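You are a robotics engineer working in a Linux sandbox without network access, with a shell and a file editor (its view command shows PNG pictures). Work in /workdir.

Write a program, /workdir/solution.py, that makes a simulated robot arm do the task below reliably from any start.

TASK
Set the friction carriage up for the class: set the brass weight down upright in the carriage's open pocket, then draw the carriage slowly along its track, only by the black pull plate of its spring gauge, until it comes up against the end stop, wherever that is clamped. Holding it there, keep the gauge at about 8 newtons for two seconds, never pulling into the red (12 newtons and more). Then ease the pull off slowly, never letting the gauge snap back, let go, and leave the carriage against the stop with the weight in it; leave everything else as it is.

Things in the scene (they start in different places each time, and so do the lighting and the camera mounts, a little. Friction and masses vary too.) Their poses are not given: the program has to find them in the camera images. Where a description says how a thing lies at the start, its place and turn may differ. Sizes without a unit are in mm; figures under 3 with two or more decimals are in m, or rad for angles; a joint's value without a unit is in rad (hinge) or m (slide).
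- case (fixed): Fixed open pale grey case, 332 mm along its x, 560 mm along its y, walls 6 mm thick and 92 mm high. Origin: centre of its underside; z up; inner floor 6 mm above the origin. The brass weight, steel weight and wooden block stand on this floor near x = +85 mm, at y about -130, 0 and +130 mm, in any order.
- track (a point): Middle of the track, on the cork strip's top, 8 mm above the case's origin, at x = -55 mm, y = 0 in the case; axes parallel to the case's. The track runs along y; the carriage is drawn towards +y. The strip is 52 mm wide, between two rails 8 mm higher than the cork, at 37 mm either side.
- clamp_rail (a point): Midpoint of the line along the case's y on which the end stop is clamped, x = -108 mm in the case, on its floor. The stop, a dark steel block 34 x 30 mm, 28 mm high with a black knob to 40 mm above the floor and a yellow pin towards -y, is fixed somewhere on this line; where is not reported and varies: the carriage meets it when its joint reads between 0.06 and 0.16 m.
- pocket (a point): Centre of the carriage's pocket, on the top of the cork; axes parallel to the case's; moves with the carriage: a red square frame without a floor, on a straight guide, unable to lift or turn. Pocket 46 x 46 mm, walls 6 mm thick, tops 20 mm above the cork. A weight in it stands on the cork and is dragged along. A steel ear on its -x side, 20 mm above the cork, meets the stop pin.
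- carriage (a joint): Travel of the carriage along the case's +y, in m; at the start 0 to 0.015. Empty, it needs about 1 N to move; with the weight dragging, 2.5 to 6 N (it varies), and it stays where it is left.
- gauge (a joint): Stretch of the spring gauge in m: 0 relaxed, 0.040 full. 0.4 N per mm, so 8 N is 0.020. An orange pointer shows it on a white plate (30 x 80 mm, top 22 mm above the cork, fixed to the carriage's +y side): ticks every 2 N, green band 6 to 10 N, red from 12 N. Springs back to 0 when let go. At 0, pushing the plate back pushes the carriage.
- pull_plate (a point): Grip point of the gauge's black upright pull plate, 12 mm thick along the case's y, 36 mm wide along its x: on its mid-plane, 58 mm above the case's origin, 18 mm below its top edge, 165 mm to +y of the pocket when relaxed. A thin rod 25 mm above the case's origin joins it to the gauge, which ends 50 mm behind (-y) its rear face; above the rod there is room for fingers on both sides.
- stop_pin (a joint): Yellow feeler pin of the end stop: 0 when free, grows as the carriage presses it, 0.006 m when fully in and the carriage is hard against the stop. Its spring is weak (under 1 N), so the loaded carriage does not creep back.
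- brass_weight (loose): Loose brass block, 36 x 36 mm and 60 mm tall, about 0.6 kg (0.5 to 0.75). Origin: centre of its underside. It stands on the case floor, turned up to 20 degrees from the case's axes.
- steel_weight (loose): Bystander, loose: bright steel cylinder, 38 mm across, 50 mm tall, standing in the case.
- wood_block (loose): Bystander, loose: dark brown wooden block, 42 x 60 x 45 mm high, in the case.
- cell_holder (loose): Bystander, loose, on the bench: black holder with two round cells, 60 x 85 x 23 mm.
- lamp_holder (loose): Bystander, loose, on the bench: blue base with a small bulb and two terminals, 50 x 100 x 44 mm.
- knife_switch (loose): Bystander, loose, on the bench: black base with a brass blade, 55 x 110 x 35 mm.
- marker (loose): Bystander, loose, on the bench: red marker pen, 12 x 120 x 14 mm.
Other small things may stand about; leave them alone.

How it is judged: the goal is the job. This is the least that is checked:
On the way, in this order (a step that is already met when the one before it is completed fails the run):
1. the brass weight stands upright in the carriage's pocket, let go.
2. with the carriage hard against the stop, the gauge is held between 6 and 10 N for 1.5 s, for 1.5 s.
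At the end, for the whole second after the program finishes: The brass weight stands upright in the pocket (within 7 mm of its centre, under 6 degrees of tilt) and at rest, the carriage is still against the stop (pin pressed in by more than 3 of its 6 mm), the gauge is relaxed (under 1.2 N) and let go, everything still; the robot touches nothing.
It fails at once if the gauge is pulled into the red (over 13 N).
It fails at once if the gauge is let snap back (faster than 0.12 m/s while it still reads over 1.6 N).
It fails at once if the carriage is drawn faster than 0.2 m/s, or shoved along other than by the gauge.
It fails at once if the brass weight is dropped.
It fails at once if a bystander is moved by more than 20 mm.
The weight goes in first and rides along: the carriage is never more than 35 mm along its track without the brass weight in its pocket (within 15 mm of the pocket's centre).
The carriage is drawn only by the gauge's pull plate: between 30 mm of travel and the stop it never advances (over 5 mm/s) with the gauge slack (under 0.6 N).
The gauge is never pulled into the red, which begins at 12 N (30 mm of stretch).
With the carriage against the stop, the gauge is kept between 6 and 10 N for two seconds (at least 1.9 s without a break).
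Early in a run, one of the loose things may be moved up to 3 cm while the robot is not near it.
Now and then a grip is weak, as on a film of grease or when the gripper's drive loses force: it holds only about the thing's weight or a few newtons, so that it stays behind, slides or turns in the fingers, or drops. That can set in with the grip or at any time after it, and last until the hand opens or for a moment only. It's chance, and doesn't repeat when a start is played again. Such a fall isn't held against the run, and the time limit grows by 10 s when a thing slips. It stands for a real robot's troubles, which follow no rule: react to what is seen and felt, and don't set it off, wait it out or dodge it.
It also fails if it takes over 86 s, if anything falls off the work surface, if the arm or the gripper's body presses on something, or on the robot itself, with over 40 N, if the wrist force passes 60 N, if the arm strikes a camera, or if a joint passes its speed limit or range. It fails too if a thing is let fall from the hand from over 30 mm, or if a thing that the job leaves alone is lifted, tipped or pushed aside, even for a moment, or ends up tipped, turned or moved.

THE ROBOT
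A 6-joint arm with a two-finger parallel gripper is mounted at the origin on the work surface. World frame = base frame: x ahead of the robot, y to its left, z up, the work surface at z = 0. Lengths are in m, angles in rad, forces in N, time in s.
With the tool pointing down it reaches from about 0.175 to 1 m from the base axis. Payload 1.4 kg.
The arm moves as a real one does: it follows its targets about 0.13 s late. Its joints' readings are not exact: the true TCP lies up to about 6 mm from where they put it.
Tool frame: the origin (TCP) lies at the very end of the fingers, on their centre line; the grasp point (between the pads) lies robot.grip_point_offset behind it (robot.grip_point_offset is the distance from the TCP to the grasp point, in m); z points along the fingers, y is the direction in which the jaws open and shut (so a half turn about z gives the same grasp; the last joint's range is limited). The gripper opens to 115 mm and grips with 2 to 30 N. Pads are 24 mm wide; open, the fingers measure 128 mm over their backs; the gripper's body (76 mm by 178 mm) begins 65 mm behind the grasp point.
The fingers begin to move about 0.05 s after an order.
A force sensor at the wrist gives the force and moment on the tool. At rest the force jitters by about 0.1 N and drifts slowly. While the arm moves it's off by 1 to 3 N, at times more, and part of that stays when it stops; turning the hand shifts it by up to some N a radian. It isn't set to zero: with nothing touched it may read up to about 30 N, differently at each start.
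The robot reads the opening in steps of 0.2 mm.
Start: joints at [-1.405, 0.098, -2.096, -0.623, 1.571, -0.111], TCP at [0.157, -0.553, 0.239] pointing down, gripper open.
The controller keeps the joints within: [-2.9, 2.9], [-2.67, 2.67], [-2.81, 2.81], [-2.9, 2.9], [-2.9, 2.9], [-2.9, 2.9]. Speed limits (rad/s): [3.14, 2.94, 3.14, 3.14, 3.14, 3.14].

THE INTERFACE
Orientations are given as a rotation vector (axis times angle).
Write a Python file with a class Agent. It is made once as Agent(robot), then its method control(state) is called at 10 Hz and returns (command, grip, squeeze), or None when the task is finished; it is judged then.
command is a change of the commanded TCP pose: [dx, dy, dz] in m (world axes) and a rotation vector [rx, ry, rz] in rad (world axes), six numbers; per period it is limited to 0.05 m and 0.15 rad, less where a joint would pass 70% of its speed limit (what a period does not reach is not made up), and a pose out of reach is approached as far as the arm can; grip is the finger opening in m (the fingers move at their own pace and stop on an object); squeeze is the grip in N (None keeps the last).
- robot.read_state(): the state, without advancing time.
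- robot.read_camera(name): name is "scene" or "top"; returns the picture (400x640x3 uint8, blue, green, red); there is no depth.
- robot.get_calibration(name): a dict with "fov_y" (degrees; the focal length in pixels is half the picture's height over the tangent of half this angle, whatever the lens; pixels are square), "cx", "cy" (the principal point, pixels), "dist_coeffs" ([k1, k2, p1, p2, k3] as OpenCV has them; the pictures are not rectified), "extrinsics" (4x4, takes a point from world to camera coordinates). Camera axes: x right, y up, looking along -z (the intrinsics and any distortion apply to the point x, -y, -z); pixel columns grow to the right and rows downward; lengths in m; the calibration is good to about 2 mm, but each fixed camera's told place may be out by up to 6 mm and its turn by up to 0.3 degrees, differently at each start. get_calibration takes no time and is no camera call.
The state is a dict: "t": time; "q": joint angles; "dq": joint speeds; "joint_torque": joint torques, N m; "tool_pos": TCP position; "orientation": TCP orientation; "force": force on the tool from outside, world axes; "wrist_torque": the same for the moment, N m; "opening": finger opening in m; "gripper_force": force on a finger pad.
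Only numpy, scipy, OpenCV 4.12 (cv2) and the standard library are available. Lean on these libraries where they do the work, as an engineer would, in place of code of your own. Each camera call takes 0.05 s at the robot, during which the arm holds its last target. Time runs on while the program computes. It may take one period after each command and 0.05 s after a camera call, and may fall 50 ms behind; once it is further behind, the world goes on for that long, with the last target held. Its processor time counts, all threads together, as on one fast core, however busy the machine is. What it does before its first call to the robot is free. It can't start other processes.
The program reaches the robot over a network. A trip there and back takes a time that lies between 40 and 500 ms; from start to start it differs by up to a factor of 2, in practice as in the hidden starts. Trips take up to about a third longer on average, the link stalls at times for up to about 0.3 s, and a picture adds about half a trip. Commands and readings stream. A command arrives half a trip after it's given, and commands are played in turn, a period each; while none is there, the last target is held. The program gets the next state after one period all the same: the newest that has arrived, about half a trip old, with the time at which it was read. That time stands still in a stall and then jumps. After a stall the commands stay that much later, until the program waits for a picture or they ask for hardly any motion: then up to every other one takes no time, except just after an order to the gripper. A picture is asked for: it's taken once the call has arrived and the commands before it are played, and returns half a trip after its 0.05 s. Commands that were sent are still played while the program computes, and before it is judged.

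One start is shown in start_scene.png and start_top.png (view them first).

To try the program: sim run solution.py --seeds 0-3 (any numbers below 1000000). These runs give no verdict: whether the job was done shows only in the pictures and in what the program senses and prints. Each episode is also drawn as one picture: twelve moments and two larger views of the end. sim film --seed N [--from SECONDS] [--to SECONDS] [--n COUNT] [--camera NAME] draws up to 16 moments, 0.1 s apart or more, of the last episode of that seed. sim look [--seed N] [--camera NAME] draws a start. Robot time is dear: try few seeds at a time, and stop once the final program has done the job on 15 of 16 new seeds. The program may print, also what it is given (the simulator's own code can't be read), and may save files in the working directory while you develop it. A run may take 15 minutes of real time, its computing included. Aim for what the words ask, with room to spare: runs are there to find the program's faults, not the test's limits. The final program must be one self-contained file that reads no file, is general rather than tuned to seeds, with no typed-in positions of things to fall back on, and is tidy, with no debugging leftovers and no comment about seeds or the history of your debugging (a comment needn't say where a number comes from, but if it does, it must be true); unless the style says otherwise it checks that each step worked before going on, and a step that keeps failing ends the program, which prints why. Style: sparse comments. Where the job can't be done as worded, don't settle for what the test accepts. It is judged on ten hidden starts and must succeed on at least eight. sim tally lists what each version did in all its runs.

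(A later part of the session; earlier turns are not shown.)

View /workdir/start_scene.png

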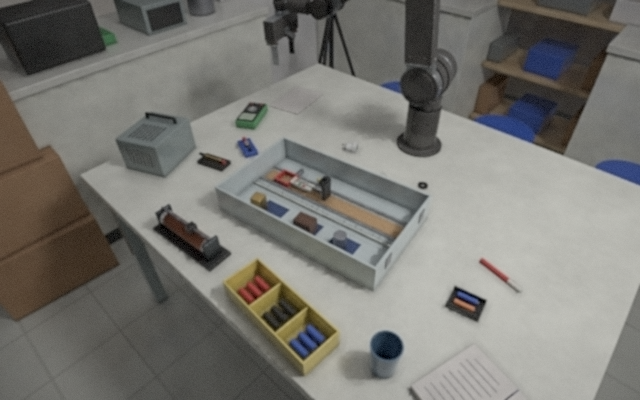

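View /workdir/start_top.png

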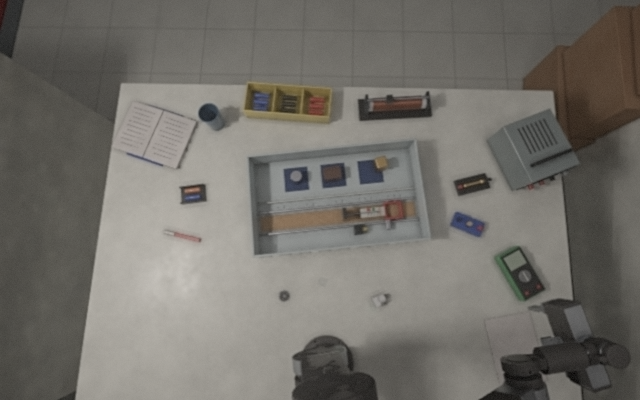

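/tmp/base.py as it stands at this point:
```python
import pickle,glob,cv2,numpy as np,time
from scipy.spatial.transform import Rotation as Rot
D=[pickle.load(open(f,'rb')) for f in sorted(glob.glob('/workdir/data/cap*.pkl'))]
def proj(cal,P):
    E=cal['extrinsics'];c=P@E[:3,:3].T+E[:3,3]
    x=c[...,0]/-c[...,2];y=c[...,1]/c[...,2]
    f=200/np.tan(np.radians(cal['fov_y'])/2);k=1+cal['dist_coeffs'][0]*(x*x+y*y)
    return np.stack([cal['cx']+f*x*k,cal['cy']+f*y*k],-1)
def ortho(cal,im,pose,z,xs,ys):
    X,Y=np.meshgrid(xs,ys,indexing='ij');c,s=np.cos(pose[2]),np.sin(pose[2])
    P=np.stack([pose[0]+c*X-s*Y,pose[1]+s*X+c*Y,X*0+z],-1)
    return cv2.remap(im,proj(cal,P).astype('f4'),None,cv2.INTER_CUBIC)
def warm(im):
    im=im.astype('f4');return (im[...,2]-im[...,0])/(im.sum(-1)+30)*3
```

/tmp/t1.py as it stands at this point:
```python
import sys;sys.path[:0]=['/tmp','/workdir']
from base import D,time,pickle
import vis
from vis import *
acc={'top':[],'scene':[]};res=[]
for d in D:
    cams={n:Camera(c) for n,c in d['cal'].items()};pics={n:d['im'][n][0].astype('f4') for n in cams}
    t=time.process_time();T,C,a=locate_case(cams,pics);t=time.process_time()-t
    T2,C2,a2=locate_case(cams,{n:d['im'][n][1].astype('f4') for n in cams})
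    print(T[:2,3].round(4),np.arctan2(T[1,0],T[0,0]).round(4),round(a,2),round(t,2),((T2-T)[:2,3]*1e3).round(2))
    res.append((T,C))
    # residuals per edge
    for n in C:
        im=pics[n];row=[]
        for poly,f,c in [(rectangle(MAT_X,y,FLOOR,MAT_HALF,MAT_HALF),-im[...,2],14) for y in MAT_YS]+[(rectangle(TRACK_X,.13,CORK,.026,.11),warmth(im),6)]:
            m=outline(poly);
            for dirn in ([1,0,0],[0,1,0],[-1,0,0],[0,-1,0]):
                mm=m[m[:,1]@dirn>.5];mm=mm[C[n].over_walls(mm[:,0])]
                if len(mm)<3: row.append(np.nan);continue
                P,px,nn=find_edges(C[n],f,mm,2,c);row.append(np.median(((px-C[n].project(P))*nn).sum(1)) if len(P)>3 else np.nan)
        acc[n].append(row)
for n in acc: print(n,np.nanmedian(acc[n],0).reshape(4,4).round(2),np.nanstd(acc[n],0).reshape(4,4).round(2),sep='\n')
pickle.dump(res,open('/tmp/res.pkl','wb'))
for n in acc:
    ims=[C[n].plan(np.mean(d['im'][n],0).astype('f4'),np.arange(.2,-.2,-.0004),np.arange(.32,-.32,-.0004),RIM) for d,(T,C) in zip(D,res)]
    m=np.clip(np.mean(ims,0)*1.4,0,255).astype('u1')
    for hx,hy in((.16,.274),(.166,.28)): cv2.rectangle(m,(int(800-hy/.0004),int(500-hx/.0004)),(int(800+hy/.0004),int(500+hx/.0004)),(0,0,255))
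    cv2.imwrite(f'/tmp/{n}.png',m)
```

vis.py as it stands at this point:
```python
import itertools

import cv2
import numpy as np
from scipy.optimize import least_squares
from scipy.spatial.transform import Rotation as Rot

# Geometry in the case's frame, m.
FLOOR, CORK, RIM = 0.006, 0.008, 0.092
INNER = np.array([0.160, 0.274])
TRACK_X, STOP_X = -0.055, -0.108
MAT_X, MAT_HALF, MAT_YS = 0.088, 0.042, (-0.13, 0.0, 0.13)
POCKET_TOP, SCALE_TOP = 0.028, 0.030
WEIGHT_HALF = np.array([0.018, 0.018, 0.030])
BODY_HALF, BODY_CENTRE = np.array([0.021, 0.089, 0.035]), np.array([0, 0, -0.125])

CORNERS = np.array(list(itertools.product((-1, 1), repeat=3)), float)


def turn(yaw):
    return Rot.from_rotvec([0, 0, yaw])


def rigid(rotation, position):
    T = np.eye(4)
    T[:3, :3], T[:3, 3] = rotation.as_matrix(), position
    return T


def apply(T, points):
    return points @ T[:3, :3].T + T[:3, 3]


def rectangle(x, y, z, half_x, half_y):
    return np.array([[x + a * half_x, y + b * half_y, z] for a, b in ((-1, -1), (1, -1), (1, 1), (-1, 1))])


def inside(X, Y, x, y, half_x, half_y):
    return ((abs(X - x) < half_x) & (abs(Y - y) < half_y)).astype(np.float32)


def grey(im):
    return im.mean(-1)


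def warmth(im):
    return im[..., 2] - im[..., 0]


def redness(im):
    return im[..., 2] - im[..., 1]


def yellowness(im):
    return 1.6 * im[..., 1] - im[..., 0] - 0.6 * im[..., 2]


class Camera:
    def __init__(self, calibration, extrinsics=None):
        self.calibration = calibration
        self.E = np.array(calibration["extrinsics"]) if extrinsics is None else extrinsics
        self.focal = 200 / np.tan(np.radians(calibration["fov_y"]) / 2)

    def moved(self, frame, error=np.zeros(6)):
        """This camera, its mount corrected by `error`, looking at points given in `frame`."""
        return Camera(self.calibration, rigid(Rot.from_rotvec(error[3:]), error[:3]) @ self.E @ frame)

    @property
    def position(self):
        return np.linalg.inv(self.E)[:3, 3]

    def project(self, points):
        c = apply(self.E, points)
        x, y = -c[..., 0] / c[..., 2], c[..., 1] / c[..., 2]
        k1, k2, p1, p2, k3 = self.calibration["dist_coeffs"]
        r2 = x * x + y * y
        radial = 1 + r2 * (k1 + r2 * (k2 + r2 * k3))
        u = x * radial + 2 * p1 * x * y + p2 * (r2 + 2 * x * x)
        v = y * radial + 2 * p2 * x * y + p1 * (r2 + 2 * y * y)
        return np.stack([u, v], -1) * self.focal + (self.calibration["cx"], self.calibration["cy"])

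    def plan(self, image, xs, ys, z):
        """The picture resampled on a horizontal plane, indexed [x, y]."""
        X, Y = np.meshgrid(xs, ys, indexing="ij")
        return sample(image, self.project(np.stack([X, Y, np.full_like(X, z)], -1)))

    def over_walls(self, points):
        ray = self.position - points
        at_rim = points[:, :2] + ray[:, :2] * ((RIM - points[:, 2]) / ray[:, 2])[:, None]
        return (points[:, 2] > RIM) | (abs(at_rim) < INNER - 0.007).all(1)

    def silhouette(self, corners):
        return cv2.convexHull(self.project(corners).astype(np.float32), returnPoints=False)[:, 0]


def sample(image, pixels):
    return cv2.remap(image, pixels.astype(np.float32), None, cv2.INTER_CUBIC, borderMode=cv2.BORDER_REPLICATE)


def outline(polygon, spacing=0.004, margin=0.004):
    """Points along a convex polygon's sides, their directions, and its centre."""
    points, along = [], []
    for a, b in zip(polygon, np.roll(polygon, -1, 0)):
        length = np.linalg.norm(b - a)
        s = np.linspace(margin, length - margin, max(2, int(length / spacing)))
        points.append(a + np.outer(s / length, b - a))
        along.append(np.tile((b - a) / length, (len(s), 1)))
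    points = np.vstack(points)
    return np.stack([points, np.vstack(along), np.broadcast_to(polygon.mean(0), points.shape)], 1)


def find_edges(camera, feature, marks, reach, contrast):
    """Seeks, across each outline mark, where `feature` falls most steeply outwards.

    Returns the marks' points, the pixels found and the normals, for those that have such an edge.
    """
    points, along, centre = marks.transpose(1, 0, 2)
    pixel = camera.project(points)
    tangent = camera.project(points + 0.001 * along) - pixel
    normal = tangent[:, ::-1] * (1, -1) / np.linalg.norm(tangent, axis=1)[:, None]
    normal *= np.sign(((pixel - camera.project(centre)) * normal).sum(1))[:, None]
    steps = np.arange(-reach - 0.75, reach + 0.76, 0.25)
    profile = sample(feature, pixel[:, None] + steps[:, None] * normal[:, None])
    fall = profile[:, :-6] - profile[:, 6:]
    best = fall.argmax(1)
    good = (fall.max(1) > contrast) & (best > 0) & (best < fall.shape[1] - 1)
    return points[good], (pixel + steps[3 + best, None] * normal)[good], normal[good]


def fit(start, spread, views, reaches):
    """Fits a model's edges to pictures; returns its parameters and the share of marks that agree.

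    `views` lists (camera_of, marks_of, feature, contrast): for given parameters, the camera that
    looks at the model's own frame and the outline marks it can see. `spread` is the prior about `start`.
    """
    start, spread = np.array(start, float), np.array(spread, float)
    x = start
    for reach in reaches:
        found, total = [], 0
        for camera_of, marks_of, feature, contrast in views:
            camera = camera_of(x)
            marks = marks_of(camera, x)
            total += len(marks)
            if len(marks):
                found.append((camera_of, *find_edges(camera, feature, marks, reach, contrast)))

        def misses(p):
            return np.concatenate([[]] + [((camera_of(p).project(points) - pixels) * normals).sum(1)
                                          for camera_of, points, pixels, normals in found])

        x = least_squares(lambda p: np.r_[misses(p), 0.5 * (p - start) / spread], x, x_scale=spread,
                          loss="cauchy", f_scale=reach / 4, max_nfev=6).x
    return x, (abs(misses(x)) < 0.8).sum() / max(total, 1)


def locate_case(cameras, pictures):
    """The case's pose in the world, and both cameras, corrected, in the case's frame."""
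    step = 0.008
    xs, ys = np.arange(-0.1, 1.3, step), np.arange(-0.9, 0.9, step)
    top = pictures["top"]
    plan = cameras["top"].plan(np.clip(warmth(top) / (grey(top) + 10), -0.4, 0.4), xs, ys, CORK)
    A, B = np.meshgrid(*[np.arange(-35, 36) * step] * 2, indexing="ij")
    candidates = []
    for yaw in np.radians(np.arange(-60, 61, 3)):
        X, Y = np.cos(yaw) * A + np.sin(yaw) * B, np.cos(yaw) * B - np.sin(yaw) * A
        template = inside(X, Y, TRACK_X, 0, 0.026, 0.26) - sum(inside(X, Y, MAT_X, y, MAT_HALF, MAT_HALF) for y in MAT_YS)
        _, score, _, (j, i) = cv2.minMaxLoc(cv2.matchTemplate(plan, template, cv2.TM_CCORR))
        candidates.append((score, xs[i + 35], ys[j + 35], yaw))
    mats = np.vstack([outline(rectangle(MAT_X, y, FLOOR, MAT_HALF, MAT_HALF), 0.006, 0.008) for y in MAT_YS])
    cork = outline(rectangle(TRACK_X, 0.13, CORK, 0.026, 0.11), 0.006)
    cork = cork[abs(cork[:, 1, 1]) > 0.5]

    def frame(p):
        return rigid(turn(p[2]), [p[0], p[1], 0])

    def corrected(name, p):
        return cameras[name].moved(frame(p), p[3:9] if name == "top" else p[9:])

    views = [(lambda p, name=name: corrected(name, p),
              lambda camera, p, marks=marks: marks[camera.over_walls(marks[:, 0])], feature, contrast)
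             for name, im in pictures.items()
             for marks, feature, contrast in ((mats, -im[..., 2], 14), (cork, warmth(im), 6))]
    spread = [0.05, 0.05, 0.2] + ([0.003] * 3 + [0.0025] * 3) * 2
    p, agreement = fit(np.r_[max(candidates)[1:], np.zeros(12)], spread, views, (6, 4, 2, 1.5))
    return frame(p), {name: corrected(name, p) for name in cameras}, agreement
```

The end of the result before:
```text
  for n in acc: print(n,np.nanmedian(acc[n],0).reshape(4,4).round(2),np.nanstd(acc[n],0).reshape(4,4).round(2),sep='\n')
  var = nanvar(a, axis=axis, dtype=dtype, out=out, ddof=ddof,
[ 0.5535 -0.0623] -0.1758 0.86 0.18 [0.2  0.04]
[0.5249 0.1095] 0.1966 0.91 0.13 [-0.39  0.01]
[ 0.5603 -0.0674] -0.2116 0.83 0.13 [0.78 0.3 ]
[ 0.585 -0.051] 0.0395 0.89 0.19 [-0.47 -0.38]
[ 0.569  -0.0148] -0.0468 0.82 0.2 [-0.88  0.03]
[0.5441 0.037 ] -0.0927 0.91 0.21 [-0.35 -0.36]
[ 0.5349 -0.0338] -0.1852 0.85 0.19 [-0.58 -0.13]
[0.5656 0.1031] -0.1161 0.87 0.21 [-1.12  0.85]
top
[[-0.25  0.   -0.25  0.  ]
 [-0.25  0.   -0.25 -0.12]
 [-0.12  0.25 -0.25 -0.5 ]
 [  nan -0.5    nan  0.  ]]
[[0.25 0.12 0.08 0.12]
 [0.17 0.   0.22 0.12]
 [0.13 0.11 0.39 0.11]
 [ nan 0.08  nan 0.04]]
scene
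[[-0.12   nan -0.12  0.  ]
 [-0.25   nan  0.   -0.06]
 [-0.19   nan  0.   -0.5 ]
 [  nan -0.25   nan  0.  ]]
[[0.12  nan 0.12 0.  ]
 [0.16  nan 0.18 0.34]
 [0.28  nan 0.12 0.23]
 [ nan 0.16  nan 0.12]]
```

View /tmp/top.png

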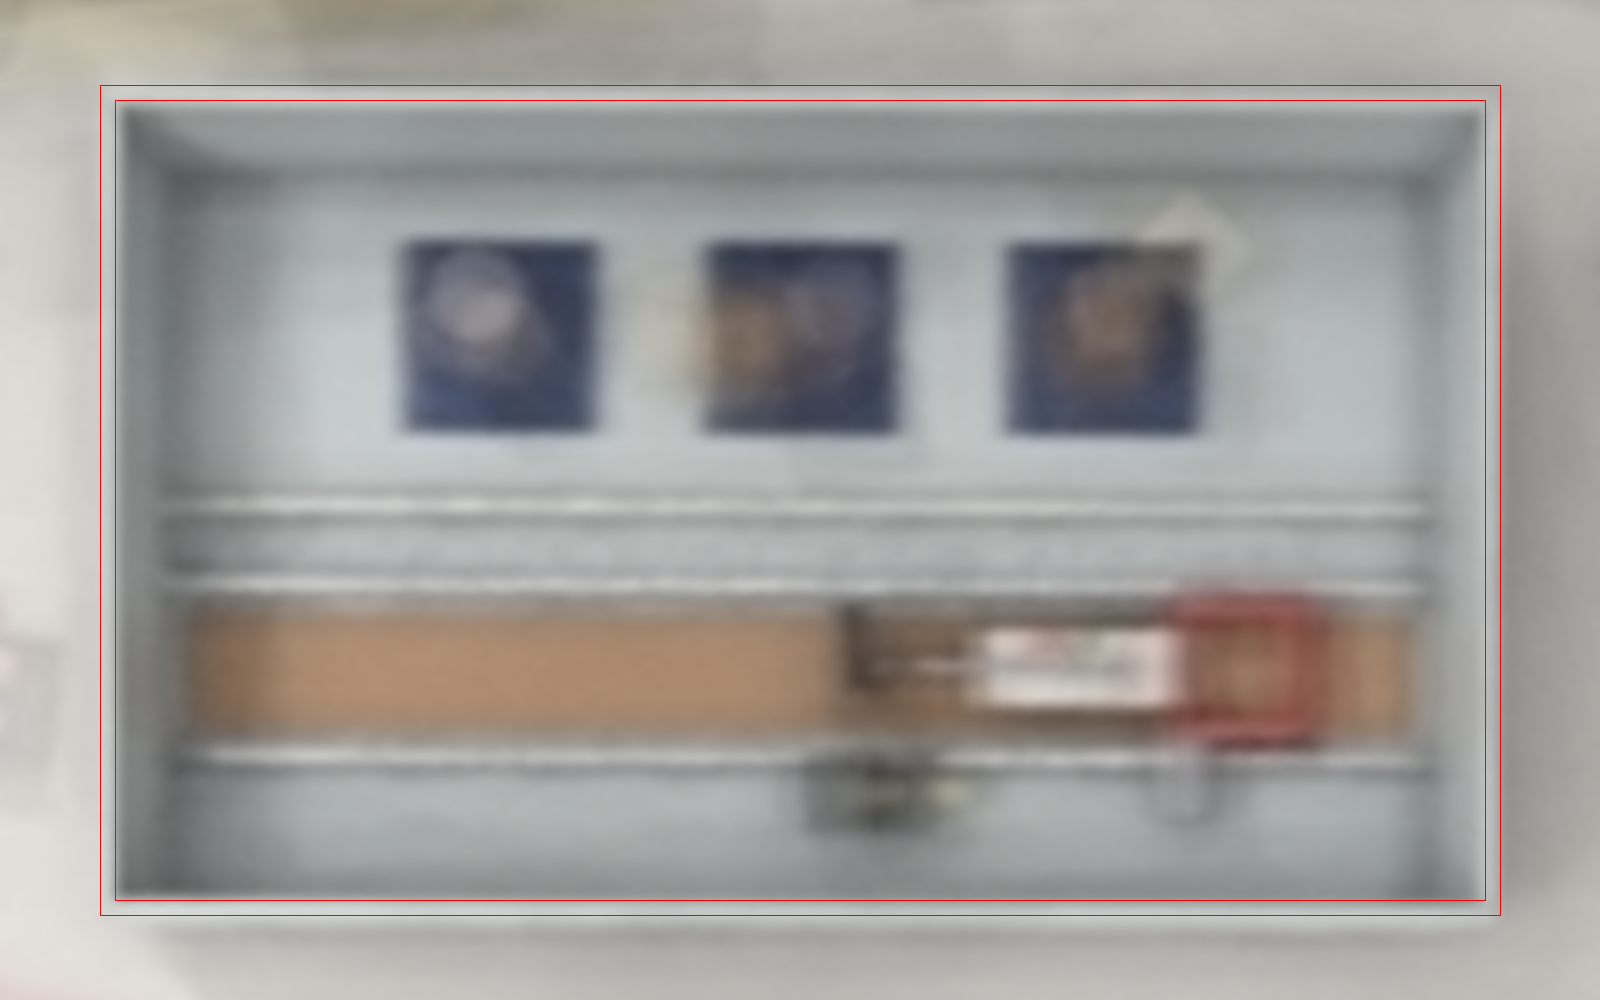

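```bash
cd /workdir; sed -i 's/MAT_X, MAT_HALF, MAT_YS = 0.088/MAT_X, MAT_HALF, MAT_YS = 0.090/' vis.py; OMP_NUM_THREADS=1 python3 /tmp/t1.py 2>&1 | grep -v -i warn | tail -18
cat > /tmp/t2.py <<'E'
import sys;sys.path[:0]=['/tmp','/workdir']
from base import D,time,pickle
from vis import *
res=pickle.load(open('/tmp/res.pkl','rb'))
rows=[]
for d,(T,C) in zip(D,res):
    row=[]
    im=d['im']['top'][0].astype('f4');xs=np.arange(.16,-.16,-.002);ys=np.arange(.27,-.27,-.002)
    P=C['top'].plan(im,xs,ys,.06);S=C['scene'].plan(d['im']['scene'][0].astype('f4'),xs,ys,.03)
    g=lambda f:np.repeat(np.clip(f,0,255)[...,None],3,2)
    rows.append(np.hstack([P*1.4,g(60+4*yellowness(P)),g(100+500*redness(P)/(grey(P)+20)),S*1.4,g(60+4*yellowness(S)),g(60+3*redness(S)),g(1.5*S[...,0])]))
cv2.imwrite('/tmp/a.png',np.clip(np.vstack(rows),0,255).astype('u1'))
rows=[]
for n in('top','scene'):
  row=[]
  for d,(T,C) in zip(D,res):
    row.append(C[n].plan(np.mean(d['im'][n],0).astype('f4'),np.arange(-.01,-.13,-.0005),np.arange(.02,-.23,-.0005),.029)*1.3)
  rows+= [np.hstack(row[:4]),np.hstack(row[4:])]
cv2.imwrite('/tmp/b.png',np.clip(np.vstack(rows),0,255).astype('u1'))
E
python3 /tmp/t2.py
```

View /tmp/a.png

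View /tmp/b.png

```text
top
[[ 0.    0.   -0.25  0.  ]
 [-0.25  0.   -0.25  0.  ]
 [-0.25  0.   -0.12 -0.25]
 [  nan -0.25   nan -0.12]]
[[0.2  0.11 0.12 0.08]
 [0.12 0.08 0.23 0.17]
 [0.12 0.   0.43 0.11]
 [ nan 0.11  nan 0.1 ]]
scene
[[-0.13   nan -0.25  0.  ]
 [-0.19   nan  0.    0.12]
 [-0.25   nan  0.   -0.19]
 [  nan  0.     nan  0.  ]]
[[0.1   nan 0.12 0.08]
 [0.18  nan 0.18 0.37]
 [0.37  nan 0.11 0.21]
 [ nan 0.18  nan 0.12]]
```

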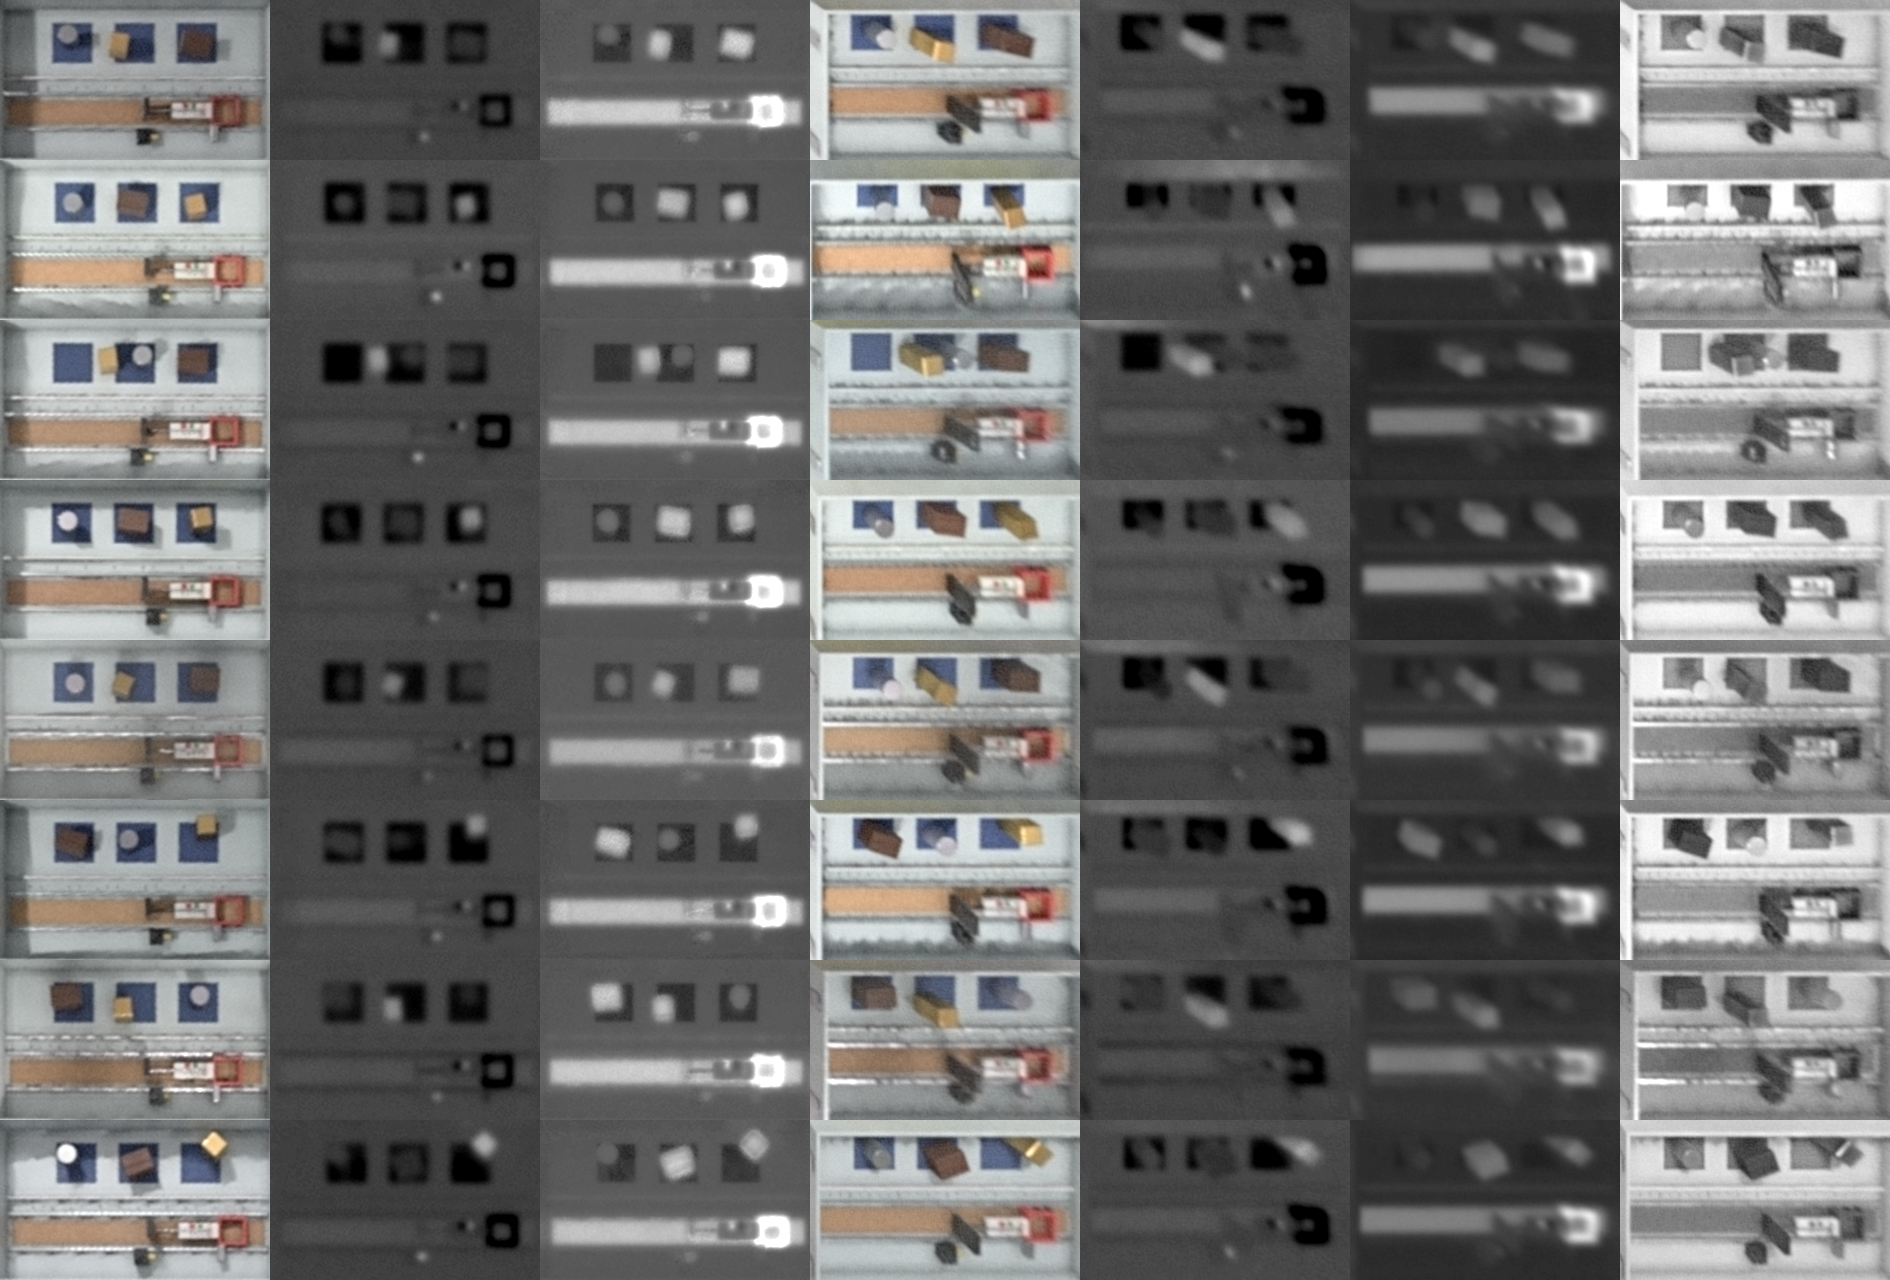

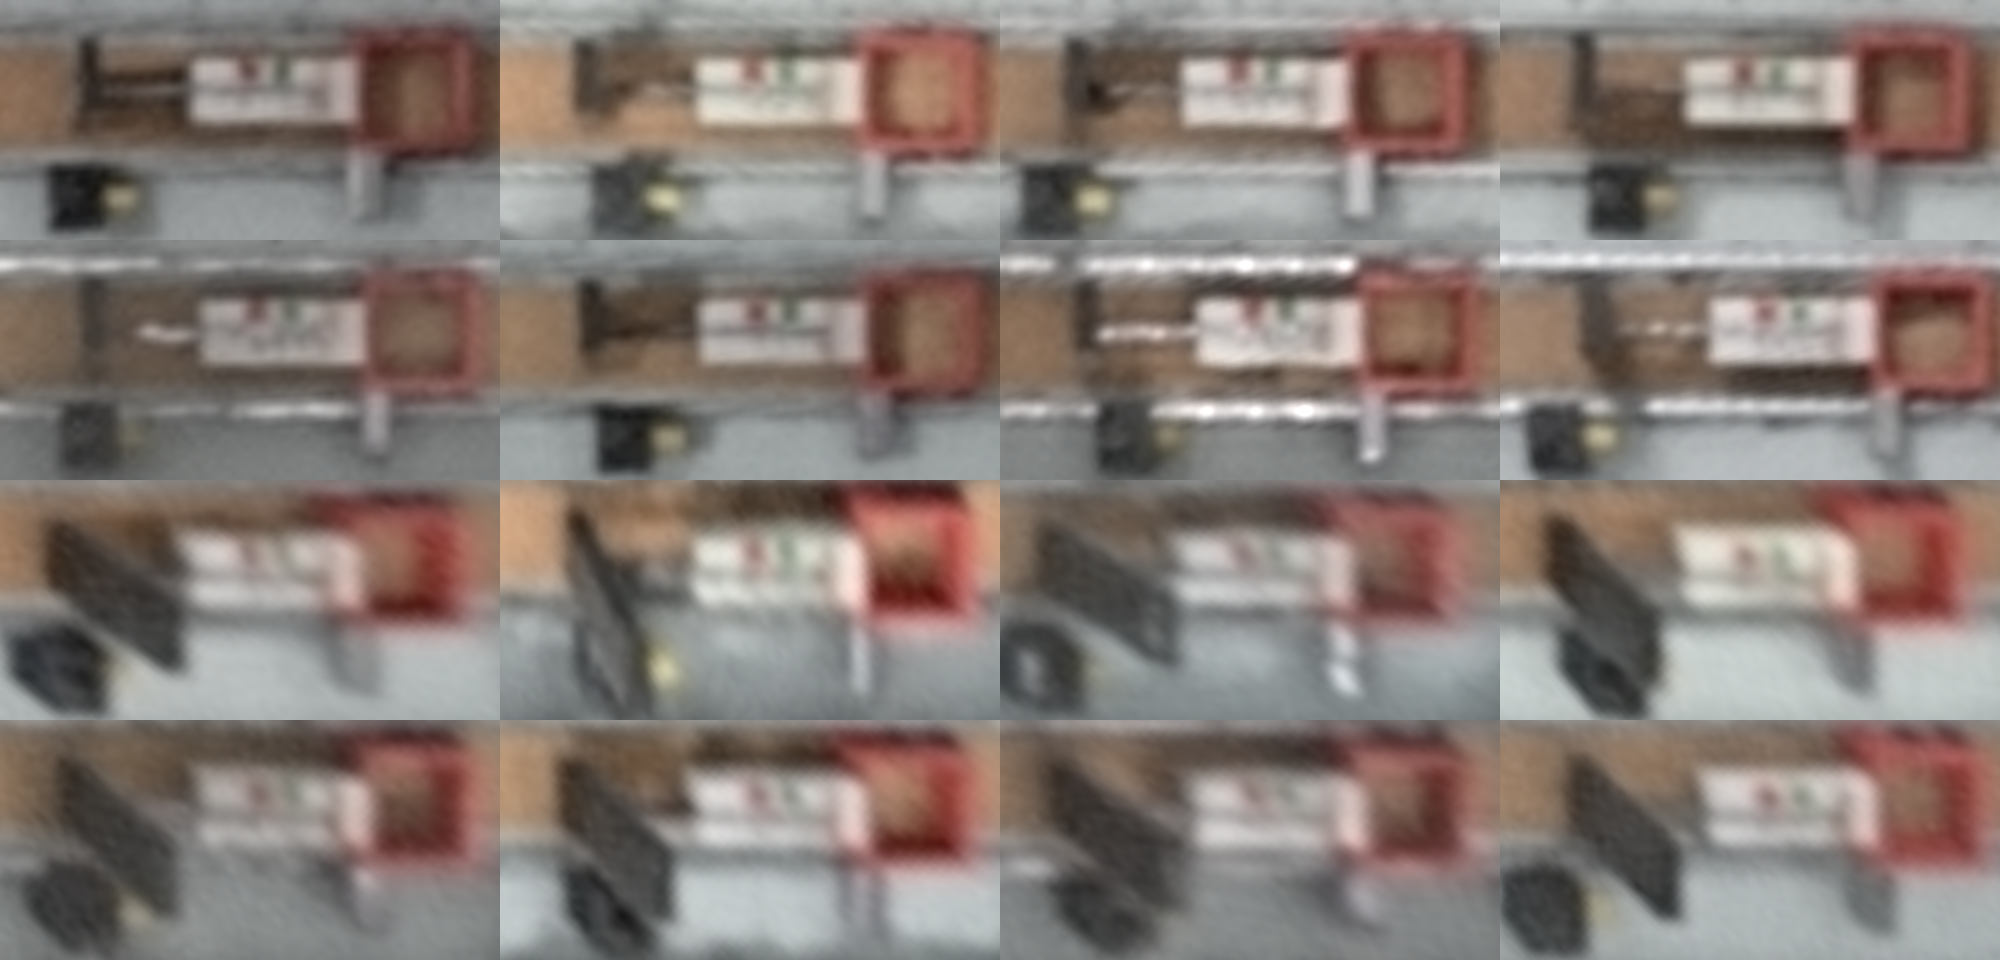

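```bash
cd /workdir; python3 - <<'E'
s=open('vis.py').read()
s=s.replace("""    fall = profile[:, :-6] - profile[:, 6:]
""","""    fall = profile[:, :-6] - profile[:, 6:]
    if fall.ndim == 3:
        fall = np.linalg.norm(fall, axis=2)
""").replace("where `feature` falls most steeply outwards.","where `feature` falls most steeply outwards (a colour picture: changes most).")
s+='''

def shifted(camera, x=0.0, y=0.0, z=0.0, yaw=0.0):
    return camera.moved(rigid(turn(yaw), [x, y, z]))


def locate_pocket(cameras, pictures):
    """The pocket's y, from the white scale fixed to it, and how well that fits."""
    ys = np.arange(-0.24, 0.14, 0.001)
    score = 0
    for name, im in pictures.items():
        strip = cameras[name].plan(im, TRACK_X + np.linspace(-0.011, 0.011, 8), ys, SCALE_TOP)[..., 0].mean(0)
        score = score + np.correlate(strip, np.r_[[-2.0] * 20, [1.0] * 80, [-2.0] * 20], "same")
    start = ys[60 + score[60:-60].argmax()] - SCALE_Y
    ends = outline(rectangle(TRACK_X, SCALE_Y, SCALE_TOP, 0.015, 0.040), 0.002)
    ends = ends[(abs(ends[:, 1, 0]) > 0.5) & (abs(ends[:, 0, 0] - TRACK_X) > 0.004)]
    marks = {"top": ends, "scene": ends[ends[:, 0, 1] > SCALE_Y]}
    views = [(lambda p, name=name: shifted(cameras[name], y=p[0]), lambda camera, p, name=name: marks[name], im[..., 1], 10)
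             for name, im in pictures.items()]
    (y,), agreement = fit([start], [0.01], views, (2.5, 1.5))
    return y, agreement


def locate_stop(camera, picture):
    ys = np.arange(-0.16, 0.08, 0.001)
    strip = camera.plan(picture, STOP_X + np.linspace(-0.011, 0.011, 8), ys, STOP_TOP).mean(0)
    score = np.correlate(grey(strip), np.r_[[0.0] * 12, [-1.0] * 30, [2.5] * 12], "same")
    score += 4 * np.correlate(yellowness(strip), np.r_[[2.5] * 12, [-1.0] * 30, [0.0] * 12], "same")
    ends = outline(rectangle(STOP_X, 0, STOP_TOP, 0.017, 0.015), 0.002)
    ends = ends[abs(ends[:, 1, 0]) > 0.5]
    views = [(lambda p: shifted(camera, y=p[0]), lambda camera, p: ends, -picture[..., 1], 6)]
    (y,), agreement = fit([ys[27 + score[27:-27].argmax()]], [0.01], views, (2, 1.5))
    return y, agreement


def box_outline(camera, half, spacing=0.003):
    corners = CORNERS * half
    return outline(corners[camera.silhouette(corners)], spacing)


def locate_weight(cameras, pictures, half=WEIGHT_HALF, near=None):
    """Centre and yaw of the brass block on the floor, and how well that fits."""
    z = FLOOR + half[2]
    if near is None:
        xs, ys = np.arange(-0.15, 0.15, 0.002), np.arange(-0.264, 0.264, 0.002)
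        yellow = cv2.blur(cameras["top"].plan(yellowness(pictures["top"]), xs, ys, z + half[2] / 2), (15, 15))
        i, j = np.unravel_index(yellow.argmax(), yellow.shape)
        near = xs[i], ys[j]

    def placed(name, p):
        return shifted(cameras[name], p[0], p[1], z, p[2])

    def visible(camera, p, marks):
        return marks[Camera.over_walls(camera.moved(np.linalg.inv(rigid(turn(p[2]), [p[0], p[1], z]))),
                                       turn(p[2]).apply(marks[:, 0]) + (p[0], p[1], z))]

    lid = outline(rectangle(0, 0, half[2], *half[:2]), 0.003)
    coarse = [(lambda p, name=name: placed(name, p), lambda camera, p: visible(camera, p, box_outline(camera, half)), warmth(im), 5)
              for name, im in pictures.items()]
    fine = [(lambda p, name=name: placed(name, p), lambda camera, p, name=name: lid if name == "top" else visible(camera, p, box_outline(camera, half)), im, 15)
              for name, im in pictures.items()]
    out = []
    for yaw in np.radians([-30, 0, 30]):
        p, a = fit([*near, yaw], [0.01, 0.01, 1], coarse, (4, 2.5))
        q, b = fit(p, [0.005, 0.005, 0.5], fine, (2, 1.5, 1.5))
        out.append((b, q, a, p))
    return out


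def locate_hand(cameras, pictures, pose, half=BODY_HALF, centre=BODY_CENTRE):
    """By how much the hand's body is seen to lie off `pose`, and how well that fits."""
    def placed(name, p):
        return cameras[name].moved(rigid(turn(0), p) @ pose @ rigid(turn(0), centre))

    def clear_of_wrist(camera, p):
        marks = box_outline(camera, half)
        return marks[abs(marks[:, 0, 1]) > 0.045]

    views = [(lambda p, name=name: placed(name, p), clear_of_wrist, -grey(im), 8) for name, im in pictures.items()]
    return fit(np.zeros(3), [0.01] * 3, views, (6, 4, 2.5, 1.5))
'''
s=s.replace("POCKET_TOP, SCALE_TOP = 0.028, 0.030","POCKET_TOP, SCALE_TOP, STOP_TOP = 0.028, 0.030, 0.034\nSCALE_Y = 0.069")
open('vis.py','w').write(s)
E
cat > /tmp/t3.py <<'E'
import sys;sys.path[:0]=['/tmp','/workdir']
from base import D,time,pickle
from vis import *
np.set_printoptions(precision=1,suppress=True,linewidth=200)
def tile(im,cam,corners,r=18,k=7,edges=None):
    px=cam.project(corners);c=px.mean(0).round().astype(int)
    t=cv2.resize(cv2.getRectSubPix(np.clip(im*1.3,0,255).astype('u1'),(2*r+1,2*r+1),tuple(map(float,c))),None,fx=k,fy=k,interpolation=cv2.INTER_CUBIC)
    q=((px-c+r+.5)*k-.5).round().astype(int)
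    for i in range(8):
        for j in range(i):
            if abs(CORNERS[i]-CORNERS[j]).sum()==2 and (CORNERS[i,2]+CORNERS[j,2]>=0): cv2.line(t,tuple(q[i]),tuple(q[j]),(0,255,0),1)
    return t
if __name__=='__main__':
  res=pickle.load(open('/tmp/res.pkl','rb'));tiles=[]
  for d,(T,C) in zip(D,res):
    for k in (0,1):
        pics={n:d['im'][n][k].astype('f4') for n in C}
        print('pocket',[np.array(locate_pocket(C,{n:pics[n] for n in ns}))*1e3 for ns in(['top'],['scene'],C)],'stop',np.array(locate_stop(C['top'],pics['top']))*1e3)
        t=time.process_time();o=locate_weight(C,pics);t=time.process_time()-t
        for b,q,a,p in o: print('   ',round(a,2),p*[1e3,1e3,57.3],round(b,2),q*[1e3,1e3,57.3])
        b,q,a,p=max(o,key=lambda r:r[0])
        print('  single',[max(locate_weight(C,{n:pics[n]},near=q[:2]),key=lambda r:r[0])[1]*[1e3,1e3,57.3] for n in C],round(t,2))
    tiles.append(np.vstack([tile(pics[n],shifted(C[n],q[0],q[1],.036,q[2]),CORNERS*WEIGHT_HALF) for n in C]))
  cv2.imwrite('/tmp/a.png',np.vstack([np.hstack(tiles[:4]),np.hstack(tiles[4:])]))
E
OMP_NUM_THREADS=1 python3 /tmp/t3.py
```

View /tmp/a.png

```text
pocket [array([-186.1, 1000. ]), array([-182.7, 1000. ]), array([-185.1,  933.3])] stop [-18.5 882.4]
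    0.64 [ 75.8  33.3 -12.5] 0.7 [75.5 32.2 -9.7]
    0.64 [ 75.2  33.2 -13.9] 0.69 [ 75.5  32.4 -10.3]
    0.66 [77.2 33.2 -2.5] 0.7 [ 75.5  32.3 -10.2]
  single [array([75.1, 31.3, -7. ]), array([ 75. ,  33.6, -14.5])] 0.09
pocket [array([-186.3,  950. ]), array([-182.3,  800. ]), array([-185. ,  833.3])] stop [-18.3 941.2]
    0.64 [76.  32.3 -9.2] 0.7 [75.5 32.4 -8.7]
    0.67 [76.4 32.3 -8.7] 0.7 [ 75.6  32.7 -10.1]
    0.62 [77.5 33.5 -2.1] 0.74 [75.8 32.5 -8.5]
  single [array([75.6, 31.5, -8.3]), array([ 75.3,  33.5, -11.8])] 0.09
pocket [array([-188.8, 1000. ]), array([-185.5, 1000. ]), array([-186.7,  700. ])] stop [-40.4 823.5]
    0.56 [  74.1 -119.4    8.9] 0.69 [  72.1 -120.3   15.6]
    0.56 [  74.1 -121.     7.3] 0.69 [  72.1 -120.3   15.5]
    0.58 [  73.7 -120.7    7.5] 0.68 [  72.1 -120.3   15.5]
  single [array([  71.4, -119.5,   12. ]), array([  73.8, -119.4,   17.3])] 0.09
pocket [array([-188.6, 1000. ]), array([-185.4, 1000. ]), array([-187.3,  900. ])] stop [-40.6 823.5]
    0.54 [  74.  -122.    -3.6] 0.72 [  72.4 -120.2   15.8]
    0.6 [  74.9 -121.3    3.5] 0.72 [  72.4 -120.1   15.7]
    0.58 [  74.8 -121.     4.5] 0.7 [  72.5 -120.1   15.4]
  single [array([  71.6, -119.1,   12. ]), array([  73.7, -119.7,   17.1])] 0.08
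pocket [array([-183.1,  550. ]), array([-177.5, 1000. ]), array([-179.6,  600. ])] stop [ -4.6 882.4]
    0.52 [ 86.2  58.4 -50.2] 0.82 [ 85.7  55.7 -74.8]
    0.76 [85.  55.3  3.6] 0.88 [85.6 55.6  9.6]
    0.77 [85.4 55.8  4.3] 0.9 [85.5 55.5 10. ]
  single [array([85.4, 55.5,  9.7]), array([85.6, 55.8,  9. ])] 0.08
pocket [array([-183.3,  500. ]), array([-176.5, 1000. ]), array([-179.7,  566.7])] stop [ -4.6 852.9]
    0.56 [ 86.1  57.2 -59.9] 0.84 [ 85.6  55.6 -78.9]
    0.81 [85.1 56.1  2.2] 0.84 [85.4 55.5  7.6]
    0.76 [85.4 55.8 10.6] 0.86 [85.4 55.5  8. ]
  single [array([85.8, 55.4,  8.5]), array([85.4, 55.6,  8.1])] 0.09
pocket [array([-184.9,  750. ]), array([-179.1, 1000. ]), array([-181.5,  633.3])] stop [ -38.3 1000. ]
    0.57 [  86.6 -131.   -19.9] 0.83 [  85.5 -131.5    5.2]
    0.57 [  86.8 -130.9  -19.6] 0.82 [  85.3 -131.3    5.3]
    0.56 [  86.4 -130.9   34.4] 0.8 [  85.4 -131.1    9. ]
  single [array([  95. , -141.7,   -0.8]), array([  86.1, -131. ,    3.6])] 0.08
pocket [array([-185.2,  500. ]), array([-179.2, 1000. ]), array([-181.8,  566.7])] stop [-37.5 970.6]
    0.58 [  86.  -132.1  -14. ] 0.87 [  85.2 -131.1    9.4]
    0.55 [  86.2 -131.9  -15.7] 0.88 [  85.2 -131.1    8.8]
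    0.55 [  86.5 -131.1   33.1] 0.83 [  85.4 -130.9   11.8]
  single [array([  84.9, -131.9,    8.1]), array([  86.2, -130.3,   14.5])] 0.13
pocket [array([-190.9,  900. ]), array([-187.4, 1000. ]), array([-190., 1000.])] stop [-24.8 823.5]
    0.54 [ 75.1  27.4 -33. ] 0.6 [ 73.6  25.2 -27.3]
    0.51 [ 74.   25.4 -31.8] 0.6 [ 73.6  25.1 -26.5]
    0.54 [74.7 23.8 62.5] 0.61 [74.  24.9 64.1]
  single [array([ 72.9,  25.7, -21.1]), array([ 72.6,  24.5, -29. ])] 0.14
pocket [array([-190.8, 1000. ]), array([-187.7, 1000. ]), array([-190.3,  900. ])] stop [ -24.4 1000. ]
    0.51 [ 73.5  25.6 -32.3] 0.56 [ 73.4  25.7 -28.6]
    0.53 [ 73.4  25.3 -31.4] 0.59 [ 73.3  25.6 -27.6]
    0.58 [73.3 23.5 61.4] 0.57 [73.5 25.8 61.4]
  single [array([ 73.1,  26.2, -21.4]), array([ 68.9,  24.4, -40.1])] 0.15
pocket [array([-191.,  700.]), array([-184.9, 1000. ]), array([-188.3,  433.3])] stop [ -42.8 1000. ]
    0.61 [ 109.7 -139.7  -15.7] 0.9 [ 110.3 -140.5    4.8]
    0.61 [ 109.9 -139.9  -14.7] 0.89 [ 110.3 -140.4    5.2]
    0.64 [ 110.1 -139.5  -14.8] 0.91 [ 110.4 -140.5    5. ]
  single [array([ 111.5, -140.2,    5.6]), array([ 109.9, -141.5,    5. ])] 0.08
pocket [array([-190.9,  900. ]), array([-185.3, 1000. ]), array([-188.7,  600. ])] stop [-42.  941.2]
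    0.56 [ 109.7 -139.8  -15.1] 0.94 [ 110.1 -140.2    4.4]
    0.6 [ 110.  -140.   -14.7] 0.92 [ 110.2 -140.2    4. ]
    0.59 [ 110.  -140.1  -14.5] 0.89 [ 110.2 -140.2    4.1]
  single [array([ 111.5, -140.1,    5.5]), array([ 109.6, -140.6,    4.7])] 0.08
pocket [array([-189.1,  850. ]), array([-184.9, 1000. ]), array([-187.3,  633.3])] stop [-42.9 882.4]
    0.71 [65.7 24.9  6. ] 0.77 [64.9 26.   7. ]
    0.73 [65.3 24.5  4. ] 0.73 [64.8 26.   6.7]
    0.7 [65.5 25.   6.3] 0.74 [64.8 25.8  7.5]
  single [array([64.4, 25.9,  6.9]), array([65.5, 26. , -0.2])] 0.09
pocket [array([-189.2,  850. ]), array([-186.1,  900. ]), array([-187.7,  966.7])] stop [-43.3 882.4]
    0.7 [65.3 24.2  7.3] 0.74 [64.4 25.4  5.4]
    0.64 [65.8 24.9  7.3] 0.77 [64.4 25.4  5.3]
    0.71 [65.3 25.3  9. ] 0.76 [64.4 25.6  5.6]
  single [array([64.4, 25.9,  5.7]), array([66.2, 28.4, -8.5])] 0.1
pocket [array([-195.2, 1000. ]), array([-191.5, 1000. ]), array([-194.1,  766.7])] stop [  -8.7 1000. ]
    0.63 [ 113.2 -156.1  -32.3] 0.79 [ 111.5 -157.3  -42.3]
    0.48 [ 115.8 -158.4  -19.5] 0.8 [ 111.3 -157.5  -42.7]
    0.6 [ 112.9 -156.3   57.5] 0.79 [ 111.6 -157.4   47.7]
  single [array([ 111. , -157.6,  -41. ]), array([ 111.7, -157. ,  -40.2])] 0.09
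pocket [array([-195.1, 1000. ]), array([-191.2, 1000. ]), array([-194.2,  766.7])] stop [ -8.6 970.6]
    0.62 [ 113.1 -156.   -31.8] 0.8 [ 111.8 -157.6  -42.8]
    0.46 [ 114.7 -158.   -22.3] 0.79 [ 111.8 -157.7  -42.6]
    0.62 [ 113.3 -156.4   53.4] 0.81 [ 111.8 -157.7   46.8]
  single [array([ 115.8, -157.9,   23.9]), array([ 112.8, -158.3,  -46.7])] 0.08
```

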